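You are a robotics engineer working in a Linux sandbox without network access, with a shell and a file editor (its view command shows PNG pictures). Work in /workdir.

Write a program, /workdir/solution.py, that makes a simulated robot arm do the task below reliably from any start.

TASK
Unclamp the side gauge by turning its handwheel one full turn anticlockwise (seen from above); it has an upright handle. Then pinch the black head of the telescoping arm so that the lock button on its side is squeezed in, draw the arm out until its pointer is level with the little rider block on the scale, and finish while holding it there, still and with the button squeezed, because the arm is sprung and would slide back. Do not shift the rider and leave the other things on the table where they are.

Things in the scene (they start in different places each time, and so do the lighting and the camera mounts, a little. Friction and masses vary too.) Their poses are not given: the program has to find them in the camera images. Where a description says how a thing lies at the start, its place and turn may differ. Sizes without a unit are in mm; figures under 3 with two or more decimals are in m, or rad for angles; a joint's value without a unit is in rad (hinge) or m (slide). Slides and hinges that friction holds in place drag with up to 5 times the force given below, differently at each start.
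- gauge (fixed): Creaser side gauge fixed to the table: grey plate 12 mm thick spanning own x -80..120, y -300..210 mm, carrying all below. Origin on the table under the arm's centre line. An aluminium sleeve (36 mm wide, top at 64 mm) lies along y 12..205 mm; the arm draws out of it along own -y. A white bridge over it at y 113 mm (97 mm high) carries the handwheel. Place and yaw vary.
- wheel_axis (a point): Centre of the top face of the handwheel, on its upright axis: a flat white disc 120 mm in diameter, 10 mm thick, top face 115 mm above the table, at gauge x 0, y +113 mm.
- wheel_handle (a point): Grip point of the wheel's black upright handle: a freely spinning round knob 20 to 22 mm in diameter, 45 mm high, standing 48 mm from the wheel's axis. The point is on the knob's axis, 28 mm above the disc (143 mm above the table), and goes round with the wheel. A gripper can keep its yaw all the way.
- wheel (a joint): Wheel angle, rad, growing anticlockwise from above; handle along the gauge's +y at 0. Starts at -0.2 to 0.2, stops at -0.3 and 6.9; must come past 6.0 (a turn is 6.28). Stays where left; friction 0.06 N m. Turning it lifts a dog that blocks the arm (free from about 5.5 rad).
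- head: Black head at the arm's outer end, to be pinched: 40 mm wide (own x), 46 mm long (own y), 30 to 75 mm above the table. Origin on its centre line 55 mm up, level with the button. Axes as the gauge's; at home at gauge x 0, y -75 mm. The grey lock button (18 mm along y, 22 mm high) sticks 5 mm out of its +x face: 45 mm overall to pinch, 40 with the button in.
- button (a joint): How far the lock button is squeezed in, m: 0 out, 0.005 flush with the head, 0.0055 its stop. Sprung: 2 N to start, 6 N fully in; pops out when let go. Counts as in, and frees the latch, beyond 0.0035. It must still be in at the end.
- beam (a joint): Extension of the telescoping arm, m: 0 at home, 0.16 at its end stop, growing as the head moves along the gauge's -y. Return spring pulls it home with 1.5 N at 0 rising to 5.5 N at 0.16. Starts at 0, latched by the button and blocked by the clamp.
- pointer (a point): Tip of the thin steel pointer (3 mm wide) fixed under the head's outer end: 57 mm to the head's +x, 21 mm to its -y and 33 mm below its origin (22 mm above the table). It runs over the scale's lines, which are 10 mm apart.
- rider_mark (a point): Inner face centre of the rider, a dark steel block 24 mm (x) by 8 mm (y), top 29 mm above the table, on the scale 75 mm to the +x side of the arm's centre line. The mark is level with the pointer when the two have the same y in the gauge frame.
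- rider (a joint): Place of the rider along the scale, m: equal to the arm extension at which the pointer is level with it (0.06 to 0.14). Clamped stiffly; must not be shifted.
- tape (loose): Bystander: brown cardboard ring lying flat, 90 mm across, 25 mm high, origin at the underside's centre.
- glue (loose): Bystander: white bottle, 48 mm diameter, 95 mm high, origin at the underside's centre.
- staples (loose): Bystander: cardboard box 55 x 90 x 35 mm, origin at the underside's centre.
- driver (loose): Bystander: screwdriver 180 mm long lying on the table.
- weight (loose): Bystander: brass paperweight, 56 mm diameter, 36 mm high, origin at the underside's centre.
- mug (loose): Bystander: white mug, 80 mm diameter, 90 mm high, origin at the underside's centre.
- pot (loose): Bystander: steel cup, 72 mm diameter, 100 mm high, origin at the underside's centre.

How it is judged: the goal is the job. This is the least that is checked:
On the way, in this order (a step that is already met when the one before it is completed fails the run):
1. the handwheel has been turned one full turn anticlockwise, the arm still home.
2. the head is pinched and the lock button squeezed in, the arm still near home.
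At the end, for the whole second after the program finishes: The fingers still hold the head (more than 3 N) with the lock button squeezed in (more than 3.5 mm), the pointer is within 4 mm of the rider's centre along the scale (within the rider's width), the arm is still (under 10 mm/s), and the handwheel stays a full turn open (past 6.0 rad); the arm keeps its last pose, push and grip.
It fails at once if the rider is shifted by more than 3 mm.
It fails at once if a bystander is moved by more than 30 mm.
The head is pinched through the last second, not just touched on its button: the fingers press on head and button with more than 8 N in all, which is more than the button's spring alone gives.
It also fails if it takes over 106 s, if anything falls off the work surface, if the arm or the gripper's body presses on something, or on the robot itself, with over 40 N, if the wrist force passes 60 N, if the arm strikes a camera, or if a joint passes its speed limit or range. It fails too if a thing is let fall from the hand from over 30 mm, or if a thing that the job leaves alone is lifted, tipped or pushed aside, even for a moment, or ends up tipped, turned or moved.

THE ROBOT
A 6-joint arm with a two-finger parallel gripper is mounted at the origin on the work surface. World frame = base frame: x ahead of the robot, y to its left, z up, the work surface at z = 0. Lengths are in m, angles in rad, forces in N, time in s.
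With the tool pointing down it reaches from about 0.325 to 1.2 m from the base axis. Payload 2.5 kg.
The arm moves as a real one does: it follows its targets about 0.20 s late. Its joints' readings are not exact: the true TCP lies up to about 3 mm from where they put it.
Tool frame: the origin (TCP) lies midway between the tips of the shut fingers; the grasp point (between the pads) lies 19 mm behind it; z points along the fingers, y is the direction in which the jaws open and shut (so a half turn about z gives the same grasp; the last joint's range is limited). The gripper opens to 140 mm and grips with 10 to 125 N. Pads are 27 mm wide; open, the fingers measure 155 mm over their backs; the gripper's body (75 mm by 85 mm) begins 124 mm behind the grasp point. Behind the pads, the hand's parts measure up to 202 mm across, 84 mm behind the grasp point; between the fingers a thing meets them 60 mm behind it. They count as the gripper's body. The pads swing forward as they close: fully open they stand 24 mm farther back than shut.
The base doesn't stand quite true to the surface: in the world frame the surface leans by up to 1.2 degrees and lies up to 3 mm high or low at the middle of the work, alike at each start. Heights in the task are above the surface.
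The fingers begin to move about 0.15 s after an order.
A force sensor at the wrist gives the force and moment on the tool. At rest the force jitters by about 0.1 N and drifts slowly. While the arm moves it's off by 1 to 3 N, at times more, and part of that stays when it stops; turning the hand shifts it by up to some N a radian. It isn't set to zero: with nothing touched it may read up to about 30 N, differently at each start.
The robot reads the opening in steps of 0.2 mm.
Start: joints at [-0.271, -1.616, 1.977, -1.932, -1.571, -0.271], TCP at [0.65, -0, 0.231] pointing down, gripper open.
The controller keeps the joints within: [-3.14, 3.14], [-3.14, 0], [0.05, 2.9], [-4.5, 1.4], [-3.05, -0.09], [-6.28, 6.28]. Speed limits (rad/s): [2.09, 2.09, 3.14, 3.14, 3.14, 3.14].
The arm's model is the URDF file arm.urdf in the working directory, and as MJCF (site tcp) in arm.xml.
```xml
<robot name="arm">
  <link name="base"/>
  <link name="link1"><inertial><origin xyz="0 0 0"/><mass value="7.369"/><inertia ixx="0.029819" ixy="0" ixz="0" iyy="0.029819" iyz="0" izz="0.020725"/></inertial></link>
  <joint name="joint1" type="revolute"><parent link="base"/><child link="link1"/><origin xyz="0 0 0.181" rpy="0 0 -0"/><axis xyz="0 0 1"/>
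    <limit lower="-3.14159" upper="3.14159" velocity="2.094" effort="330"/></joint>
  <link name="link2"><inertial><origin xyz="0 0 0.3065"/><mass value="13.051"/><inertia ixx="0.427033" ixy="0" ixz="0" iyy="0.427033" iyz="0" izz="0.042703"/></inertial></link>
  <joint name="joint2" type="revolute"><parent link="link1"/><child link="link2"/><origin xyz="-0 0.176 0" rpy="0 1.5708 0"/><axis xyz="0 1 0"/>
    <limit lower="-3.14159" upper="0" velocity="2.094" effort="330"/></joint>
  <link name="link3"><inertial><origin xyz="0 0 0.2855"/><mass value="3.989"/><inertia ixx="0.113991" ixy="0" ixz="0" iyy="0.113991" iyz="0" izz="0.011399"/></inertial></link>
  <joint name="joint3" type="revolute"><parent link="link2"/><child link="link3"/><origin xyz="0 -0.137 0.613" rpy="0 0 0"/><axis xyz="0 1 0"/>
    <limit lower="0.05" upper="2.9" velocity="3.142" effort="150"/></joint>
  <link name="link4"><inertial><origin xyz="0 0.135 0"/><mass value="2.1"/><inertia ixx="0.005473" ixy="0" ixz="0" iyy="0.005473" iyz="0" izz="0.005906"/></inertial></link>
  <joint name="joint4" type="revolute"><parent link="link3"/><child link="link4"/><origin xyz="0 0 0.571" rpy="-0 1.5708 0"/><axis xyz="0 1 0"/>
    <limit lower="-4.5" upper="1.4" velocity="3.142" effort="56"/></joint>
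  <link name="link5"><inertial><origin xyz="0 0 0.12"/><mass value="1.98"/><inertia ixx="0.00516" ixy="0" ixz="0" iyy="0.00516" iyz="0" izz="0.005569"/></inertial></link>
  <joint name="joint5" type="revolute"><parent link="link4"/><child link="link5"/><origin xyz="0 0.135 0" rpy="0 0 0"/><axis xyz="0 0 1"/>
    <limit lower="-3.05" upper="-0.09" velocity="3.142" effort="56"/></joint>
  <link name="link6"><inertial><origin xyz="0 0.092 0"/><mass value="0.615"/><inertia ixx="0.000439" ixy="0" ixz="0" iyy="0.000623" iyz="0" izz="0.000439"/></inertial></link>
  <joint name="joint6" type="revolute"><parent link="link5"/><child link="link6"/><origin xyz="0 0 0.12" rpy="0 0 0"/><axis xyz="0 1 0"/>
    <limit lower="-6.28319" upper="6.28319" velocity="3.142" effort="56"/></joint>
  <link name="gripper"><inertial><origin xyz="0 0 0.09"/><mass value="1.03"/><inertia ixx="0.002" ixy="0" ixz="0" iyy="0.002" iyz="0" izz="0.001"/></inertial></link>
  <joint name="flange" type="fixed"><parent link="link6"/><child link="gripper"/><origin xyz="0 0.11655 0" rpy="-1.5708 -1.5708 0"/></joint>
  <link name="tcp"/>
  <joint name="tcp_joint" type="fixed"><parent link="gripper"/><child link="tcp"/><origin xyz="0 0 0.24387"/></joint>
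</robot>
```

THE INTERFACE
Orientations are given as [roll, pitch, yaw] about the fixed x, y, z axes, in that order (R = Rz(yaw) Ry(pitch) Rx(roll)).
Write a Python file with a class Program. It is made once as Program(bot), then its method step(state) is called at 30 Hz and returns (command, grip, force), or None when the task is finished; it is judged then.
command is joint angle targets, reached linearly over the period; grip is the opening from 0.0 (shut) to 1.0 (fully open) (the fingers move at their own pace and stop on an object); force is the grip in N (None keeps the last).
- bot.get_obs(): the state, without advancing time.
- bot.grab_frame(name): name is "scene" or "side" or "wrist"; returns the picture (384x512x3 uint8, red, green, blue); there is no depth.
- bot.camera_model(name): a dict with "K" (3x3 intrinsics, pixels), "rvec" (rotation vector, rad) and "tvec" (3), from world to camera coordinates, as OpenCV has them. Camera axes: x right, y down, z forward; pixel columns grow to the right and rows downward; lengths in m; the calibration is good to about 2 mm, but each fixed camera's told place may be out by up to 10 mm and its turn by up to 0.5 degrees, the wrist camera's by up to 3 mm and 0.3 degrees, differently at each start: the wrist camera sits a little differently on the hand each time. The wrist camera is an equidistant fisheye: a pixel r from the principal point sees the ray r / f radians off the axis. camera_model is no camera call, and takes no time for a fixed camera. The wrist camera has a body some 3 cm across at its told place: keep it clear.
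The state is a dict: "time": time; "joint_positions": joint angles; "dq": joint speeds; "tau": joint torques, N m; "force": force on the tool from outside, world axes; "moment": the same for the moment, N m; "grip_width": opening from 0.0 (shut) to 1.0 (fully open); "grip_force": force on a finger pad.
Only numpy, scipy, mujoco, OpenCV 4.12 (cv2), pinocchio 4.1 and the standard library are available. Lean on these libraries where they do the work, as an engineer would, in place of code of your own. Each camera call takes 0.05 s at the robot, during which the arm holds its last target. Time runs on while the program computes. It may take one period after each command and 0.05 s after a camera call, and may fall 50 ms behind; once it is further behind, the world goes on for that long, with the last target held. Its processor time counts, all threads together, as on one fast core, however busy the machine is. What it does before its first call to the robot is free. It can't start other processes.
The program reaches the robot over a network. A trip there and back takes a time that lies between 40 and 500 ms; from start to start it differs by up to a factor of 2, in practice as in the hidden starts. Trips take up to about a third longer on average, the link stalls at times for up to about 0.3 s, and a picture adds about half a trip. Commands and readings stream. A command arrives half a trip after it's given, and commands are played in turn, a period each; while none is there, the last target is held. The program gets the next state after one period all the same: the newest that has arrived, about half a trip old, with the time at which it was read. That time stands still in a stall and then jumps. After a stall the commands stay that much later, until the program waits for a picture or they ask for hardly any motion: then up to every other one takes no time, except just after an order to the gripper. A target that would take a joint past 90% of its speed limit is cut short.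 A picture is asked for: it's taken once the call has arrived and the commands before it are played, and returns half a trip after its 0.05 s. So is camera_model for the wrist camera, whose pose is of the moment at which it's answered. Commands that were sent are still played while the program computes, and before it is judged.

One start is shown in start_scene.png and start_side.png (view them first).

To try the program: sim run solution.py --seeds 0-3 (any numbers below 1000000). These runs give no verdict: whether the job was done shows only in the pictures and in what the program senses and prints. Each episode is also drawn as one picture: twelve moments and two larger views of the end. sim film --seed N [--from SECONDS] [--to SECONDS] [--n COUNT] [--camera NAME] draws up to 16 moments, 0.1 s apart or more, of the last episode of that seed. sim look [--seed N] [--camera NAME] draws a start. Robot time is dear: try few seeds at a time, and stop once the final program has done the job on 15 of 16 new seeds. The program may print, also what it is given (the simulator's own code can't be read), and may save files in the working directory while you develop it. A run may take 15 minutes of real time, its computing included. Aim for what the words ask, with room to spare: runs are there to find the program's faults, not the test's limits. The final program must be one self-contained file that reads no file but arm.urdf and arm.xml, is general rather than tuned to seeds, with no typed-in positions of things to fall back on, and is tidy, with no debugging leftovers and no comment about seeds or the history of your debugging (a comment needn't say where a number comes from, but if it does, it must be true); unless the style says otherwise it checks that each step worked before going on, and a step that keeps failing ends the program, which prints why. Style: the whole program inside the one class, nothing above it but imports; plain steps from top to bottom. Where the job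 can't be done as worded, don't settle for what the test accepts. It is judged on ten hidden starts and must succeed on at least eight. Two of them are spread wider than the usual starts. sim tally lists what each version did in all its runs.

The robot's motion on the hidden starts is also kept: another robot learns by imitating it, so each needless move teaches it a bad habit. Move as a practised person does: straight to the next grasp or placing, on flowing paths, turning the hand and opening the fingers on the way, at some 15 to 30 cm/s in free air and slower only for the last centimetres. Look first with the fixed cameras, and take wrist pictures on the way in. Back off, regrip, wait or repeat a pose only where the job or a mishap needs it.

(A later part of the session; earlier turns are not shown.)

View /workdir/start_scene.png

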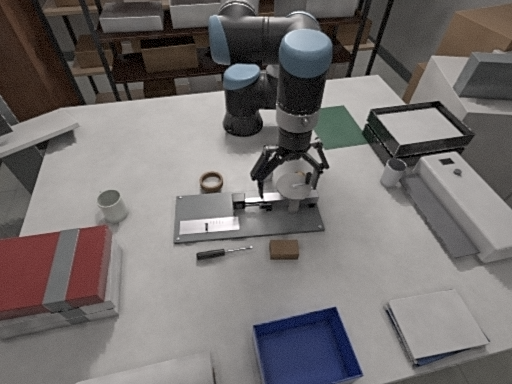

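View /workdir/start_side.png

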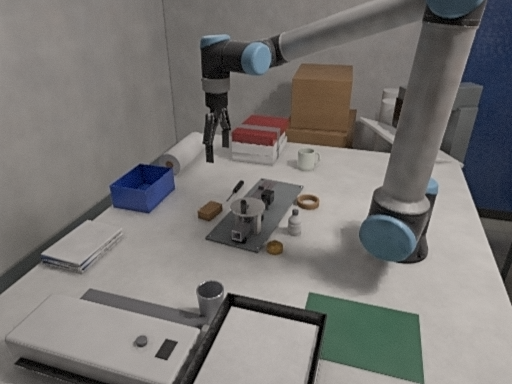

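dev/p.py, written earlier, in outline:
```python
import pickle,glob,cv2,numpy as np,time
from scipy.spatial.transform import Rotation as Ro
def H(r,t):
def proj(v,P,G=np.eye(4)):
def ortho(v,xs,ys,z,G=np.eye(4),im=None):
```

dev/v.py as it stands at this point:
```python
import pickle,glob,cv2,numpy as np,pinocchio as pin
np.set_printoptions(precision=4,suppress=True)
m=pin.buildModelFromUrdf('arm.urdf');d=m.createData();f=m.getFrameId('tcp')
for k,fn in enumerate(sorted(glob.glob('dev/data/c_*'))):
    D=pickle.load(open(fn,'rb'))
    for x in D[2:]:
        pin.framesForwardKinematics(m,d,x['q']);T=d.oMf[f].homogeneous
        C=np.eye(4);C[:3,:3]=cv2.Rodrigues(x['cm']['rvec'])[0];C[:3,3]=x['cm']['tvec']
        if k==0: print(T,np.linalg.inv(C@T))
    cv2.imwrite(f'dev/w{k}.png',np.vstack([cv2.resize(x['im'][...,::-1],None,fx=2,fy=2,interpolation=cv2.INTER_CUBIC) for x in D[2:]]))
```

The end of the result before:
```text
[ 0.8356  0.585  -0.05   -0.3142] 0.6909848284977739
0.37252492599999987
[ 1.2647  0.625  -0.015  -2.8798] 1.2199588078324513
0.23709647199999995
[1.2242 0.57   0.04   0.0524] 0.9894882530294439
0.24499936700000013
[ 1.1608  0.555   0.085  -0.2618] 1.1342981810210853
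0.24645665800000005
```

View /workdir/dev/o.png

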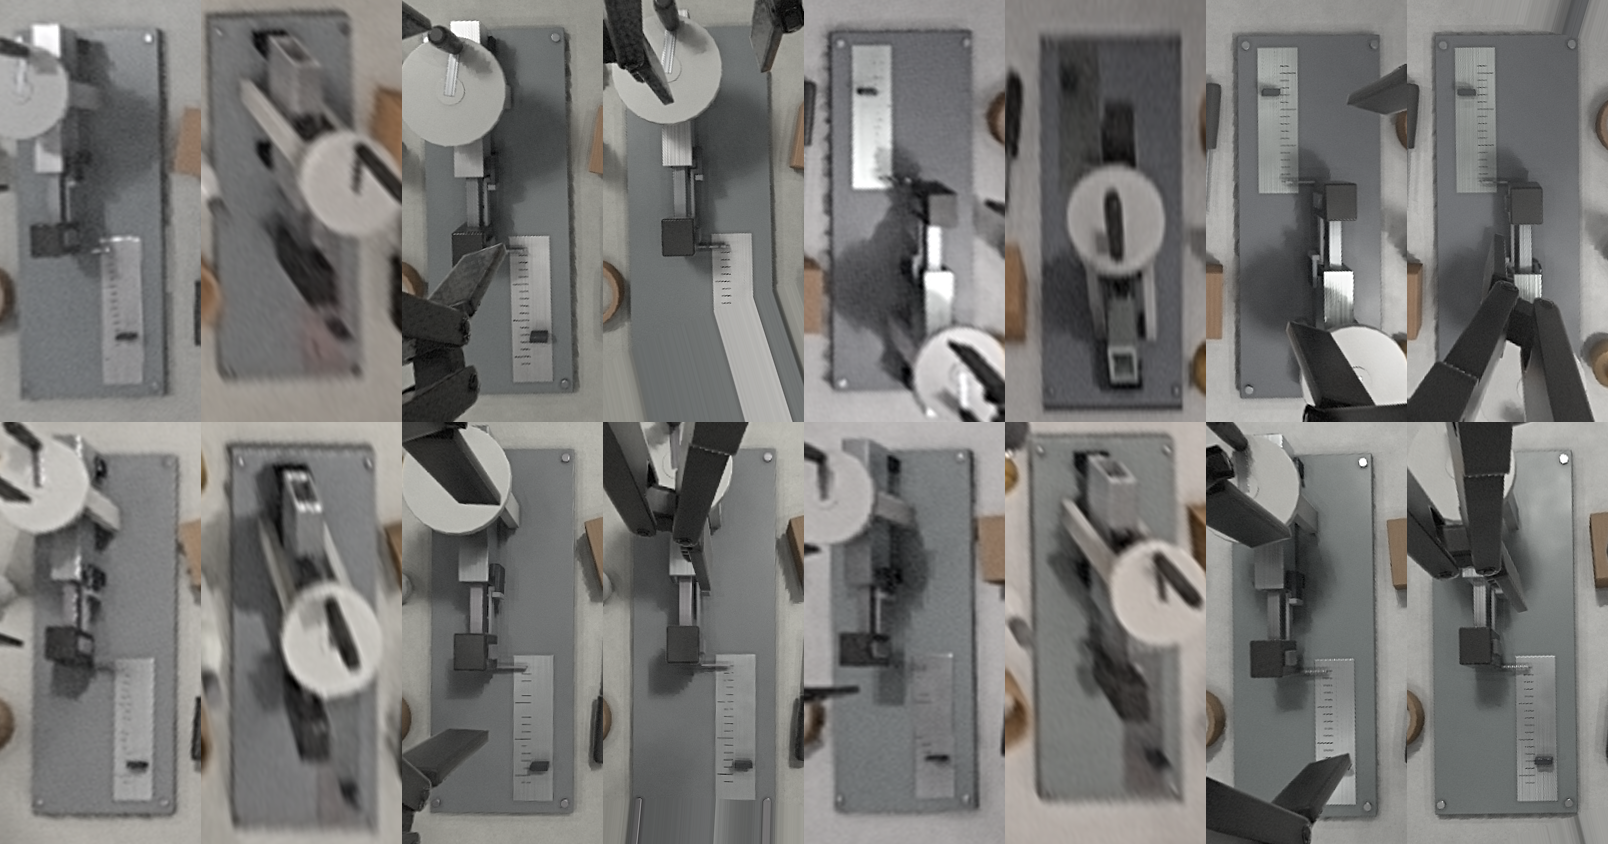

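```bash
cd /workdir; cat > solution.py <<'E'
import cv2
import numpy as np
import pinocchio as pin
from scipy.optimize import least_squares
from scipy.spatial.transform import Rotation


class Program:
    """Unclamp the side gauge, then draw its arm out to the rider and hold it there."""

    DT = 1 / 30
    SPAN = 0.140

    # The gauge in its own frame, m. Boxes are (x0, x1, y0, y1, z0, z1).
    PLATE = (-0.080, 0.120, -0.300, 0.210, 0.0, 0.012)
    SCALE = (0.037, 0.093, -0.281, -0.076, 0.012, 0.013)
    HEAD = (-0.020, 0.020, -0.098, -0.052, 0.030, 0.075)
    WHEEL_Y, DISC_R, DISC_Z = 0.113, 0.060, (0.105, 0.115)
    CRANK, KNOB_R, KNOB_TOP = 0.048, 0.0105, 0.160
    HEAD_Y, POINTER_Y = -0.075, -0.096

    def __init__(self, bot):
        self.bot = bot
        self.model = pin.buildModelFromUrdf("arm.urdf")
        self.data = self.model.createData()
        self.tcp = self.model.getFrameId("tcp")

    @staticmethod
    def pose(rotvec, xyz):
        T = np.eye(4)
        T[:3, :3] = cv2.Rodrigues(np.asarray(rotvec, float))[0]
        T[:3, 3] = xyz
        return T

    def fk(self, q):
        pin.framesForwardKinematics(self.model, self.data, np.asarray(q, float))
        return self.data.oMf[self.tcp].homogeneous

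    @staticmethod
    def project(view, T, points):
        """Pixels of points that the pose T takes into the view's camera frame."""
        p = points @ T[:3, :3].T + T[:3, 3]
        if view["fisheye"]:
            r = np.hypot(p[..., 0], p[..., 1]) + 1e-12
            scale = np.arctan2(r, p[..., 2]) / r
        else:
            scale = 1 / np.maximum(p[..., 2], 1e-3)
        return p[..., :2] * scale[..., None] * np.diag(view["K"])[:2] + view["K"][:2, 2]

    @staticmethod
    def sample(image, pixels):
        return cv2.remap(image, pixels.astype(np.float32), None, cv2.INTER_LINEAR, borderMode=cv2.BORDER_REPLICATE)

    @staticmethod
    def box_outline(box, step):
        """Rows (x, y, z top, outward x, outward y, z bottom) round a box."""
        x0, x1, y0, y1, z0, z1 = box
        xs = np.linspace(x0 + 0.003, x1 - 0.003, max(2, round((x1 - x0) / step)))
        ys = np.linspace(y0 + 0.003, y1 - 0.003, max(2, round((y1 - y0) / step)))
        return np.array([(x, y, z1, n, 0, z0) for x, n in ((x0, -1), (x1, 1)) for y in ys]
                        + [(x, y, z1, 0, n, z0) for y, n in ((y0, -1), (y1, 1)) for x in xs])

    def disc_outline(self, step):
        angles = np.arange(0, 2 * np.pi, step / self.DISC_R)
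        return np.array([(self.DISC_R * c, self.WHEEL_Y + self.DISC_R * s, self.DISC_Z[1], c, s, self.DISC_Z[0])
                         for c, s in zip(np.cos(angles), np.sin(angles))])

    def find_gauge(self, views):
        cell, reach = 0.005, 68
        xs, ys = np.arange(0.1, 1.3, cell), np.arange(-0.7, 0.7, cell)
        grid = np.dstack(np.meshgrid(xs, ys, indexing="xy"))
        parts = [(self.box_outline(self.PLATE, 0.012), 1), (self.box_outline(self.SCALE, 0.012), -1),
                 (self.box_outline(self.HEAD, 0.005), 1), (self.disc_outline(0.005), -1)]
        logs = [cv2.GaussianBlur(np.log(view["grey"] + 10), (0, 0), 0.8) for view in views]
        maps = []
        for outline, sign in parts:
            plane = np.dstack([grid, np.full(grid.shape[:2], outline[0, 2])])
            slope = 0
            for view, log in zip(views, logs):
                top = cv2.GaussianBlur(self.sample(log, self.project(view, view["T"], plane)), (0, 0), 1.2)
                g = np.dstack([cv2.Sobel(top, -1, 1, 0), cv2.Sobel(top, -1, 0, 1)])
                slope = slope + g / (np.linalg.norm(g, axis=2, keepdims=True) + 0.25)
            maps.append(sign * np.moveaxis(slope, 2, 0).copy())
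        best = (-np.inf,)
        self.cands = []
        rows, cols = len(ys) - 2 * reach, len(xs) - 2 * reach
        for yaw in np.radians(np.arange(-180, 180, 2.5)):
            R = self.pose([0, 0, yaw], 0)[:2, :2]
            score = np.zeros((rows, cols), np.float32)
            for (outline, _), (gx, gy) in zip(parts, maps):
                cells = np.rint(outline[:, :2] @ R.T / cell).astype(int) + reach
                for (i, j), (nx, ny) in zip(cells.tolist(), (outline[:, 3:5] @ R.T).tolist()):
                    score += nx * gx[j:j + rows, i:i + cols] + ny * gy[j:j + rows, i:i + cols]
            _, top, _, (i, j) = cv2.minMaxLoc(score)
            self.cands.append((top, yaw))
            best = max(best, (top, yaw, xs[i + reach], ys[j + reach]))
        return self.pose([0, 0, best[1]], [best[2], best[3], 0])
E
cat > dev/t1.py <<'E'
import sys,pickle,glob,time;sys.path.insert(0,'.')
from solution import *
np.set_printoptions(precision=4,suppress=True,linewidth=150)
p=Program(None)
def mk(d): return dict(grey=cv2.cvtColor(d['im'],cv2.COLOR_RGB2GRAY).astype('f4'),K=d['cm']['K'],fisheye=d['name']=='wrist',T=p.pose(d['cm']['rvec'],d['cm']['tvec']),im=d['im'],hand=p.fk(d['q']))
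out=[]
for fn in sorted(glob.glob('dev/data/c_*')):
    V=[mk(d) for d in pickle.load(open(fn,'rb'))]
    t=time.process_time();G=p.find_gauge(V[:3]);c=np.array(p.cands);b=c[c[:,0].argmax()]
    print(time.process_time()-t,G[:3,3],b,c[abs(c[:,1]-b[1])>.3,0].max())
    for v in V[2:]:
        X,Y=np.meshgrid(np.arange(-.09,.13,.0005),np.arange(.02,-.31,-.0005))
        out.append(p.sample(v['im'],p.project(v,v['T']@G,np.dstack([X,Y,X*0+.013]))))
cv2.imwrite('dev/o.png',np.vstack([np.hstack(out[:4]),np.hstack(out[4:])])[...,::-1])
E
python dev/t1.py
```

View /workdir/dev/o.png

```text
0.4826768309999999 [ 0.58 -0.05  0.  ] [211.2004  -0.3054] 171.4103546142578
0.47182111299999985 [0.56  0.065 0.   ] [289.0544   0.2618] 213.14730834960938
0.45442993900000017 [0.575 0.04  0.   ] [349.8166   0.0436] 191.1789093017578
0.4459154129999998 [0.555 0.09  0.   ] [267.6079  -0.2618] 185.3045654296875
```

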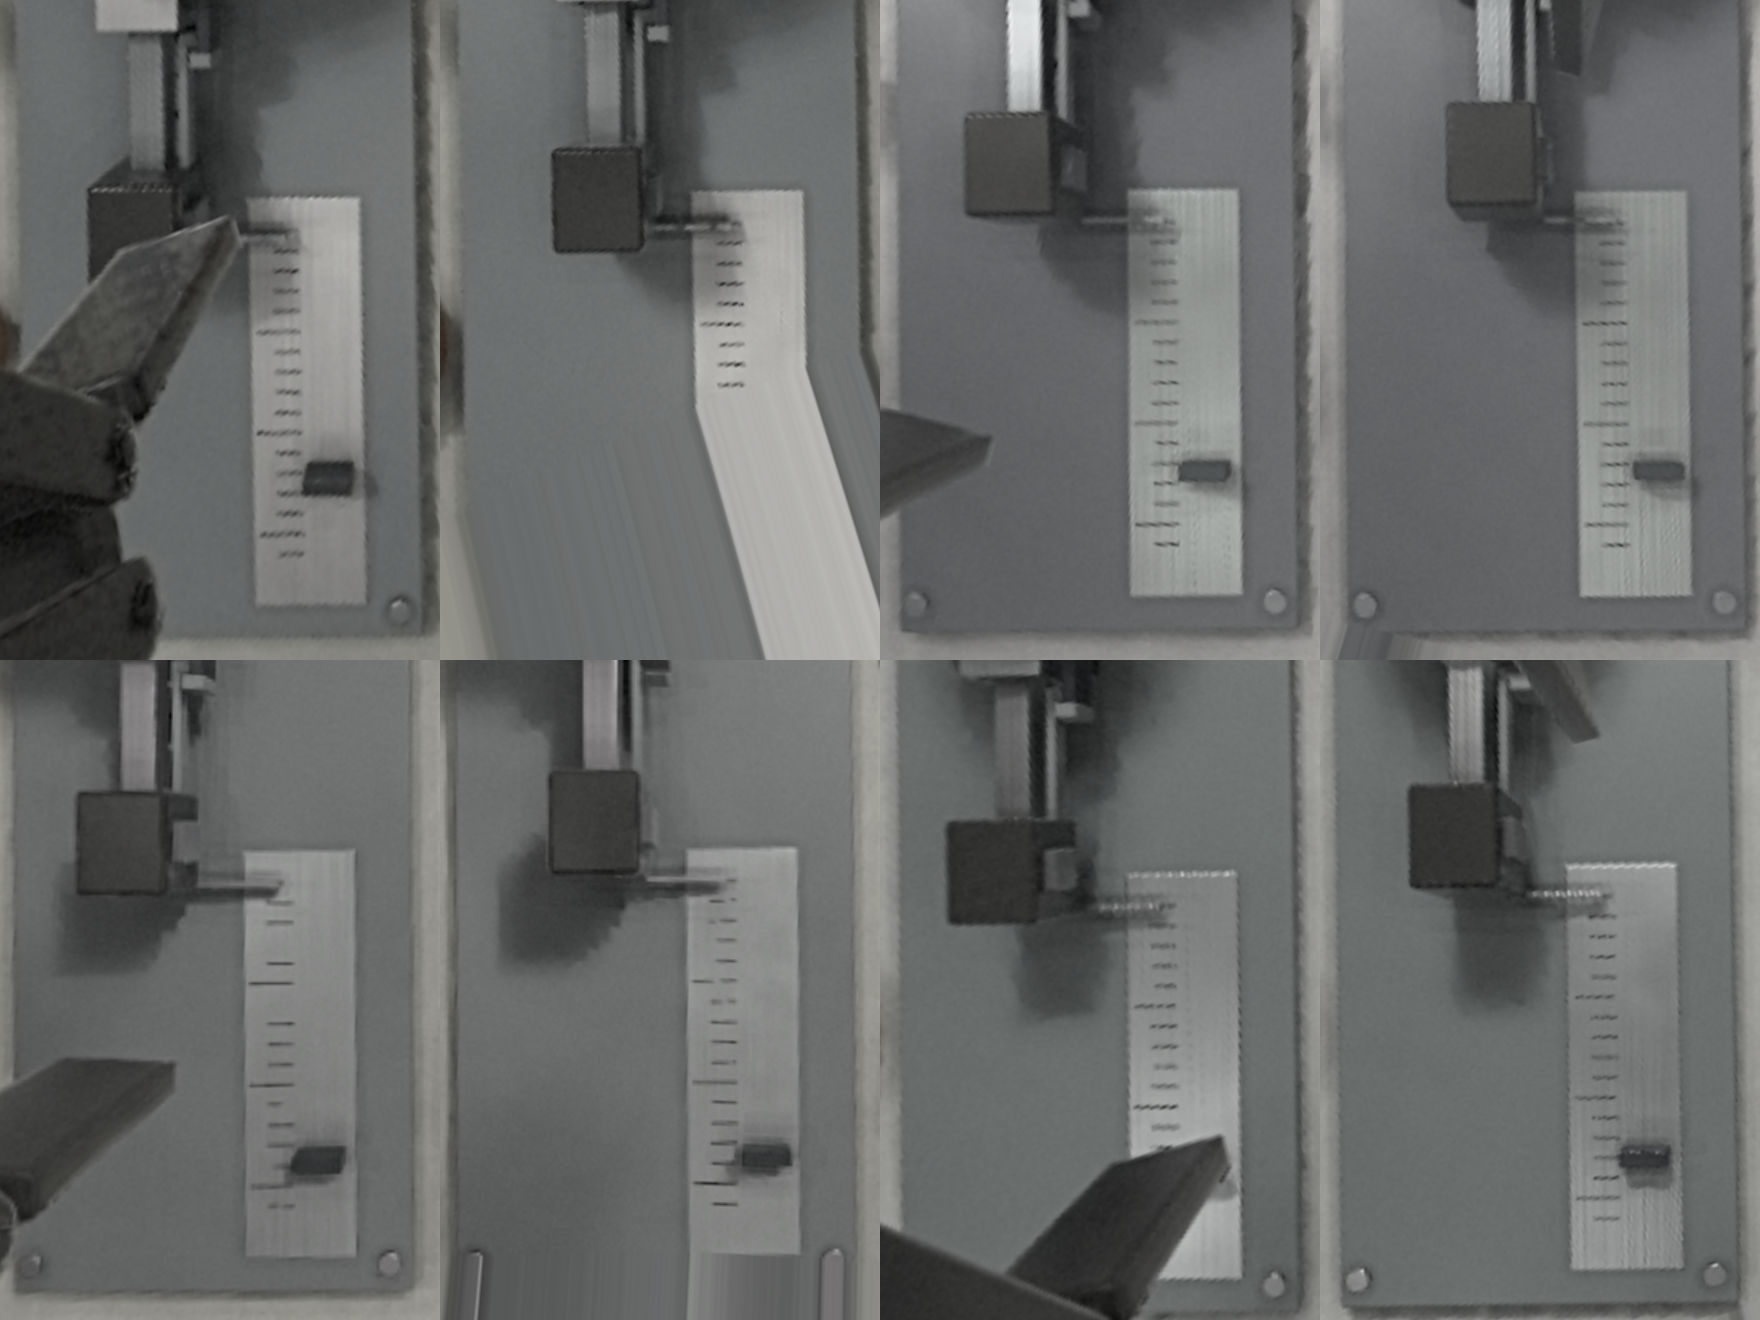

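```bash
cd /workdir; cat >> solution.py <<'E'

    def hand_mask(self, view, opening):
        """1 where the wrist picture is clear of the hand, 0 where the hand may be."""
        mask = np.ones(view["grey"].shape, np.float32)
        y = opening / 2
        tip = -0.024 * (opening / self.SPAN) ** 2
        blocks = [(0.016, [(y - 0.002, tip + 0.004), (y + 0.010, tip + 0.004), (y + 0.014, tip - 0.07), (y - 0.002, tip - 0.07)]),
                  (0.022, [(y - 0.002, tip - 0.060), (y + 0.040, tip - 0.060), (y / 2 + 0.07, -0.16), (0.003, -0.16), (0.003, -0.15)]),
                  (0.040, [(-0.02, -0.140), (0.05, -0.140), (0.05, -0.16), (-0.02, -0.16)])]
        for half, corners in blocks:
            for side in (-1, 1):
                points = np.array([(x, side * cy, cz) for x in (-half, half) for cy, cz in corners])
                pixels = self.project(view, np.linalg.inv(self.mount), points)
                cv2.fillConvexPoly(mask, cv2.convexHull(pixels.astype(np.int32)), 0)
        mask[:3] = mask[-3:] = mask[:, :3] = mask[:, -3:] = 0
        return mask

    def silhouette(self, view, T, outline):
        """Points of an outline as seen from the camera, their pixels and the outward directions there."""
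        eye = np.linalg.inv(T)[:3, 3]
        points = outline[:, :3].copy()
        outward = np.column_stack([outline[:, 3:5], np.zeros(len(outline))])
        facing = np.sum(outward * (eye - points), axis=1) > 0
        points[facing, 2] = outline[facing, 5]
        pixels = self.project(view, T, points)
        along = self.project(view, T, points + 0.001 * np.cross(outward, [0, 0, 1])) - pixels
        normals = along[:, ::-1] * [1, -1] / np.linalg.norm(along, axis=1, keepdims=True)
        normals *= np.sign(np.sum(normals * (self.project(view, T, points + 0.001 * outward) - pixels), axis=1))[:, None]
        return points, pixels, normals

    def match_edges(self, view, T, outline, sign, reach):
        """Find each outline point's edge within reach pixels; sign is +1 if it is lighter outside."""
        points, pixels, normals = self.silhouette(view, T, outline)
        steps = np.arange(-reach - 1, reach + 1.01, 0.5)
        probes = pixels[:, None] + steps[:, None] * normals[:, None]
        profile = self.sample(view["smooth"], probes)
        slope = sign * (profile[:, 2:] - profile[:, :-2])
        peak = 1 + np.argmax(slope[:, 1:-1] * (1 - 0.4 * (steps[2:-2] / reach) ** 2), axis=1)
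        a, b, c = (slope[np.arange(len(peak)), peak + k] for k in (-1, 0, 1))
        shift = steps[peak + 1] + 0.25 * np.clip((c - a) / np.maximum(2 * b - a - c, 1e-6), -2, 2)
        clear = self.sample(view["clear"], probes).min(axis=1) > 0.5
        good = clear & (b > 3) & (np.abs(shift) < reach)
        return points[good], (pixels + shift[:, None] * normals)[good], normals[good], clear.sum()

    def camera_from_gauge(self, view, gauge=None, mount=None):
        gauge = self.gauge if gauge is None else gauge
        mount = self.true_mount if mount is None else mount
        return np.linalg.inv(view["hand"] @ mount) @ gauge

    def fit_gauge(self, reaches):
        """Fit the gauge's pose and the wrist camera's true seat to the edges in all wrist pictures."""
        parts = [(self.box_outline(self.PLATE, 0.012), 1, 0.8), (self.box_outline(self.SCALE, 0.006), -1, 0.4),
                 (self.box_outline(self.HEAD, 0.004), 1, 0.6), (self.disc_outline(0.004), -1, 0.4)]
        spread = np.array([0.012, 0.012, 0.1, 0.03, 0.03, 0.004] + [0.003] * 3 + [0.002] * 3) 

        def unpack(x):
            x = x * spread
            return self.rough @ self.pose(x[:3], x[3:6]), self.mount @ self.pose(x[6:9], x[9:])

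        def misfit(x, matches):
            gauge, mount = unpack(x)
            return np.concatenate([np.sum((self.project(view, self.camera_from_gauge(view, gauge, mount), points) - pixels) * normals, axis=1)
                                   for view, points, pixels, normals, _ in matches])

        for reach in reaches:
            matches = []
            for view in self.views:
                found = [self.match_edges(view, self.camera_from_gauge(view), outline, sign, reach) for outline, sign, _ in parts]
                sigma = np.concatenate([np.full(len(f[0]), part[2]) for f, part in zip(found, parts)])
                matches.append((view, *(np.concatenate([f[k] for f in found]) for k in range(3)), sigma))
            sigma = np.concatenate([m[4] for m in matches])
            soft = reach / 5

            def cost(x):
                r = misfit(x, matches)
                return np.concatenate([np.sign(r) * soft * np.sqrt(np.log1p((r / soft) ** 2)) / (2 * sigma), x])

            self.fitted = least_squares(cost, self.fitted, method="lm", max_nfev=6, diff_step=None).x
            self.gauge, self.true_mount = unpack(self.fitted)
        self.dbg = matches, misfit(self.fitted, matches), self.fitted * spread
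E
sed -i 's/SCALE = .*/SCALE = (0.035, 0.090, -0.280, -0.080, 0.012, 0.014)/; s/np.arange(-180, 180, 2.5)/np.arange(-90, 90.1, 2.5)/' solution.py
cat > dev/t2.py <<'E'
import sys,pickle,glob,time;sys.path.insert(0,'.')
from solution import *
np.set_printoptions(precision=2,suppress=True,linewidth=150)
p=Program(None)
def mk(d): 
    g=cv2.cvtColor(d['im'],cv2.COLOR_RGB2GRAY).astype('f4')
    return dict(grey=g,smooth=cv2.GaussianBlur(g,(0,0),.7),K=d['cm']['K'],fisheye=d['name']=='wrist',T=p.pose(d['cm']['rvec'],d['cm']['tvec']),im=d['im'],hand=p.fk(d['q']))
for k,fn in enumerate(sorted(glob.glob('dev/data/c_*'))):
    V=[mk(d) for d in pickle.load(open(fn,'rb'))]
    p.gauge=p.rough=p.find_gauge(V[:3]);p.true_mount=p.mount=np.linalg.inv(V[2]['T']@V[2]['hand']);p.fitted=np.zeros(12)
    V[2]['clear']=p.hand_mask(V[2],.14);V[3]['clear']=p.hand_mask(V[3],.063)
    for n in (3,4):
        p.views=V[2:n];t=time.process_time();p.fit_gauge([10,6,3,2]);print(k,n,round(time.process_time()-t,2),p.dbg[2]*1e3,np.median(abs(p.dbg[1])),Rotation.from_matrix(p.gauge[:3,:3]).as_euler('zyx',degrees=True))
    o=[];i=0
    for v,P,px,N,s in p.dbg[0]:
        im=cv2.resize(v['im'][...,::-1]+np.uint8((1-v['clear'])[...,None]*[0,0,30]),None,fx=2,fy=2,interpolation=cv2.INTER_CUBIC)
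        for a,n in zip(px,N):
            r=p.dbg[1][i];i+=1
            cv2.line(im,tuple(np.int32(a*2+1)),tuple(np.int32((a-n*r*5)*2+1)),(0,255,0))
        o.append(im)
    cv2.imwrite(f'dev/w{k}.png',np.vstack(o))
E
python dev/t2.py
```

View /workdir/dev/w0.png

```text
0 3 0.03 [  0.38 -21.98  22.64  -2.53   2.33   3.81  -0.99  -0.42  -0.09   0.01  -0.23   0.92] 0.33448568116837696 [-16.21  -1.21  -0.34]
0 4 0.04 [ -0.78 -19.74  23.98   0.36   3.75   3.93   0.32  -0.01   0.23  -0.62  -3.     0.28] 0.35056310348968006 [-16.13  -1.07  -0.37]
1 3 0.03 [-11.04  -3.63  10.51  -1.58   4.12   0.98  -0.29  -0.53  -0.12   0.02  -0.07   0.23] 0.23197833078758856 [15.6  -0.37 -0.56]
1 4 0.05 [-8.62 -3.67 11.65 -0.56  1.73  1.96  0.95  0.8  -0.02  1.43 -1.2   0.21] 0.26881224739259346 [15.67 -0.33 -0.42]
2 3 0.03 [ -9.29 -16.11  11.47  -3.96   4.36   1.57  -0.87  -0.45  -0.1    0.02  -0.11   0.38] 0.45080479887228875 [ 3.15 -0.95 -0.49]
2 4 0.05 [ -5.38 -17.32   9.53  -2.78   4.03   1.13   0.05  -1.    -0.3    0.49  -0.75   0.11] 0.37515623107337753 [ 3.04 -1.01 -0.26]
3 3 0.03 [  0.97 -23.33  20.52  -3.25  -6.57   2.72  -1.13  -0.18  -0.01  -0.03  -0.18   0.66] 0.5235684701546427 [-13.83  -1.31  -0.28]
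3 4 0.04 [ -6.51 -20.05  18.42  -2.35  -5.68  -1.43  -1.28  -1.11  -0.11  -0.33  -2.03  -0.86] 0.3614682656633851 [-13.95  -1.02  -0.65]
```

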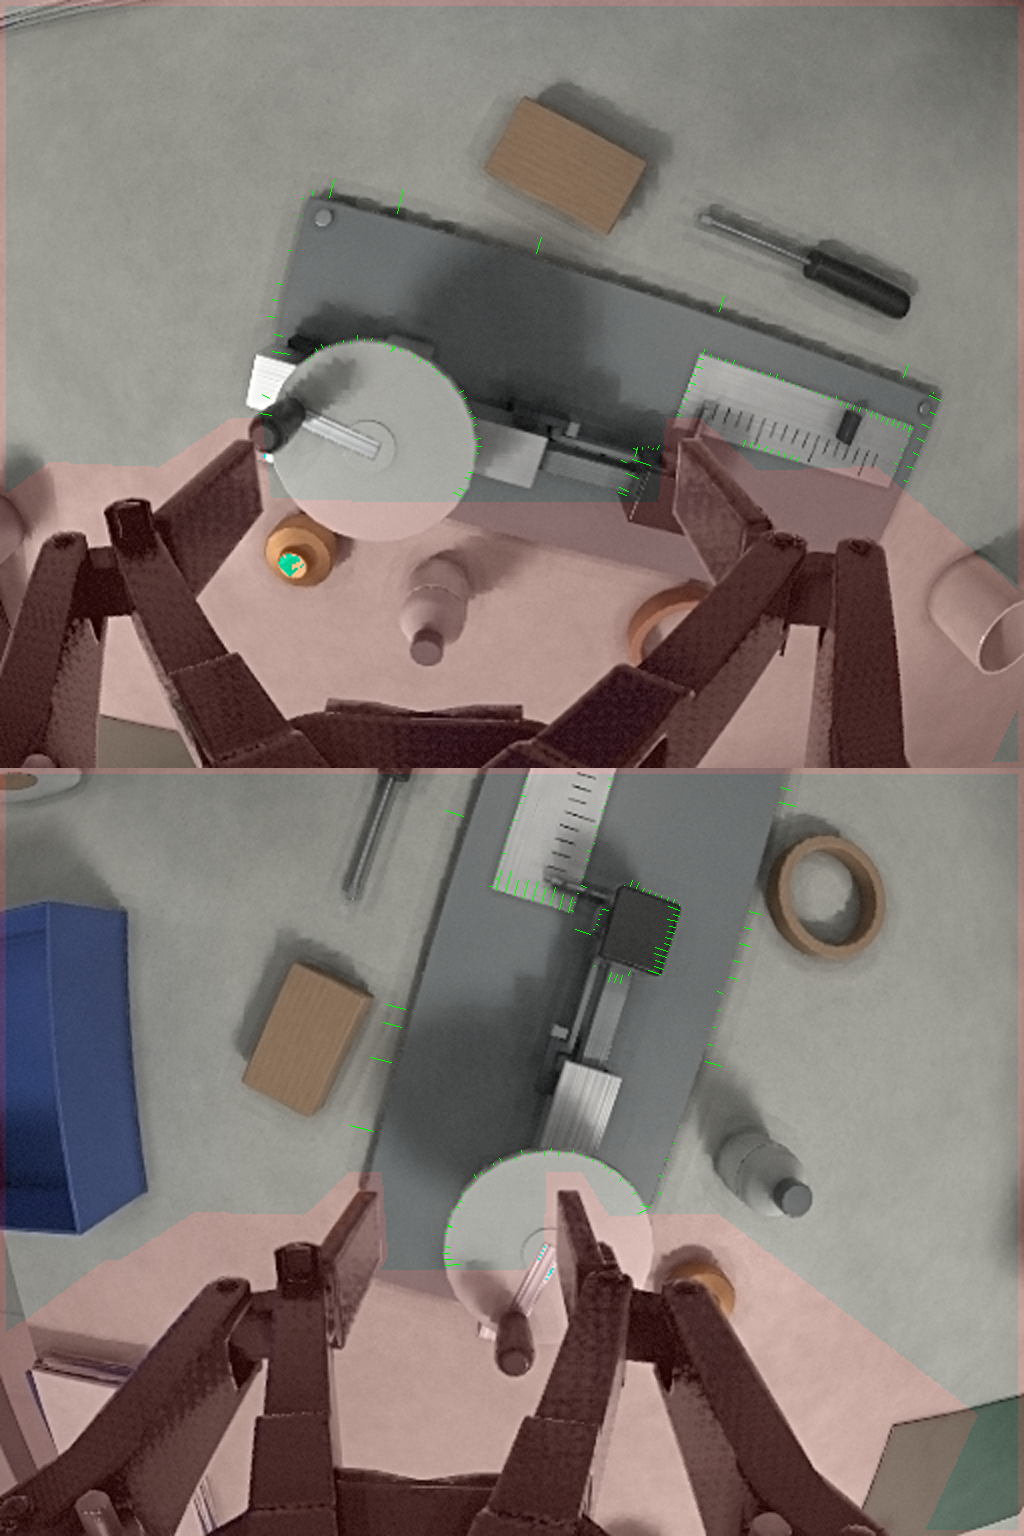

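```bash
cd /workdir; python - <<'E'
s=open('solution.py').read()
a=s.index("        blocks = [");b=s.index("        for half, corners in blocks")
s=s[:a]+'''        blocks = [(0.015, [(y - 0.002, tip + 0.004), (y + 0.010, tip + 0.004), (y + 0.014, tip - 0.07), (y - 0.002, tip - 0.07)]),
                  (0.018, [(y - 0.001, tip - 0.064), (y + 0.036, tip - 0.064), (y / 2 + 0.06, -0.17), (0.006, -0.17)])]
'''+s[b:]
s=s.replace("mask[:3] = mask[-3:] =","mask[:3] = mask[-45:] =")
open('solution.py','w').write(s)
E
cat solution.py - > dev/hover.py <<'E'

    def ik(self,T,q):
        q=q.copy()
        for _ in range(20):
            e=pin.log6(pin.SE3(np.linalg.inv(self.fk(q))@T)).vector
            if np.linalg.norm(e)<1e-6: break
            q+=np.linalg.solve(pin.computeFrameJacobian(self.model,self.data,q,self.tcp),e)
        return q
    def at(self,p):
        T=np.eye(4);T[:3,:3]=[[0,-1,0],[-1,0,0],[0,0,-1]];T[:3,3]=p;return self.gauge@T
    def snap(s,n):
        im=s.bot.grab_frame(n); o=s.bot.get_obs(); cm=s.bot.camera_model(n) if n!='wrist' or not s.D[2:] else s.D[2]['cm']
        d=dict(name=n,im=im,cm=cm,q=np.array(o['joint_positions']),w=o['grip_width']*.14,dq=o['dq']);s.D.append(d)
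        g=cv2.cvtColor(d['im'],cv2.COLOR_RGB2GRAY).astype('f4')
        return dict(grey=g,smooth=cv2.GaussianBlur(g,(0,0),.7),K=d['cm']['K'],fisheye=d['name']=='wrist',T=s.pose(d['cm']['rvec'],d['cm']['tvec']),hand=s.fk(d['q']))
    def step(s,st):
        if not hasattr(s,'g'): s.g=s.run();s.log=[]
        s.st=st;c=next(s.g,None)
        if c: s.log.append((st,c))
        return c
    def go(s,T,dur,w):
        A=s.fk(s.q);rv=pin.log3(A[:3,:3].T@T[:3,:3]);n=int(dur*30)
        for i in range(1,n+13):
            u=min(i/n,1);u=u**3*(10-15*u+6*u*u)
            M=A@s.pose(rv*u,0);M[:3,3]=A[:3,3]+u*(T[:3,3]-A[:3,3]);s.q=s.ik(M,s.q)
            yield s.q,w/.14,20
    def run(p):
        import pickle,time
        p.D=[];p.q=np.array(p.st['joint_positions'])
        V=[p.snap(n) for n in('scene','side','wrist')]
        p.gauge=p.rough=p.find_gauge(V[:3]);p.true_mount=p.mount=np.linalg.inv(V[2]['T']@V[2]['hand']);p.fitted=np.zeros(12)
        V[2]['clear']=p.hand_mask(V[2],.14);p.views=V[2:];p.fit_gauge([10,6,3,2])
        yield from p.go(p.at([0,.11,.2]),1.8,.07);p.snap('wrist')
        yield from p.go(p.at([0,.161,.185]),.8,.07);p.snap('wrist')
        for i in range(1,130):
            u=min(i/110,1);u=u*u*(3-2*u)*2*np.pi
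            p.q=p.ik(p.at([-.048*np.sin(u),.113+.048*np.cos(u),.185]),p.q);yield p.q,.5,20
        yield from p.go(p.at([0,-.075,.19]),1.5,.075);p.snap('wrist')
        yield from p.go(p.at([0,-.075,.11]),.8,.075);p.snap('wrist')
        yield from p.go(p.at([0,-.075,.045]),1,.075);p.snap('wrist')
        pickle.dump((p.D,p.log),open('/workdir/dev/data/h_%d.pkl'%(time.time_ns()),'wb'))
E
sim run dev/hover.py --seeds 4-7
cat > dev/v.py <<'E'
import pickle,glob,cv2,numpy as np
for k,fn in enumerate(sorted(glob.glob('dev/data/h_*'))):
    D=pickle.load(open(fn,'rb'))[0][2:]
    I=[cv2.resize(x['im'][...,::-1],None,fx=1.5,fy=1.5,interpolation=cv2.INTER_CUBIC) for x in D]
    cv2.imwrite(f'dev/w{k}.png',np.vstack([np.hstack(I[i:i+2]) for i in (0,2,4)]))
E
python dev/v.py
```

View /workdir/dev/w0.png

View /workdir/dev/w2.png

```text
seed 4: ran (17.63 s, 0.35 s of it while the program computed)
  peaks (forces smoothed over 0.04 s; joint_speed as a share of its limit): {'wrist_N': 0.91, 'joint_speed': 0.6}
seed 5: ran (17.08 s, 0.34 s of it while the program computed)
  peaks (forces smoothed over 0.04 s; joint_speed as a share of its limit): {'wrist_N': 0.9, 'joint_speed': 0.58}
seed 6: ran (17.0 s, 0.34 s of it while the program computed)
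  peaks (forces smoothed over 0.04 s; joint_speed as a share of its limit): {'wrist_N': 1.17, 'joint_speed': 0.63}
seed 7: ran (18.33 s, 0.34 s of it while the program computed)
  peaks (forces smoothed over 0.04 s; joint_speed as a share of its limit): {'wrist_N': 1.59, 'joint_speed': 0.68}
seed 4 drawn, picture: /workdir/pics/film_8_4.png
seed 5 drawn, picture: /workdir/pics/film_8_5.png
seed 6 drawn, picture: /workdir/pics/film_8_6.png
seed 7 drawn, picture: /workdir/pics/film_8_7.png
4 run
```

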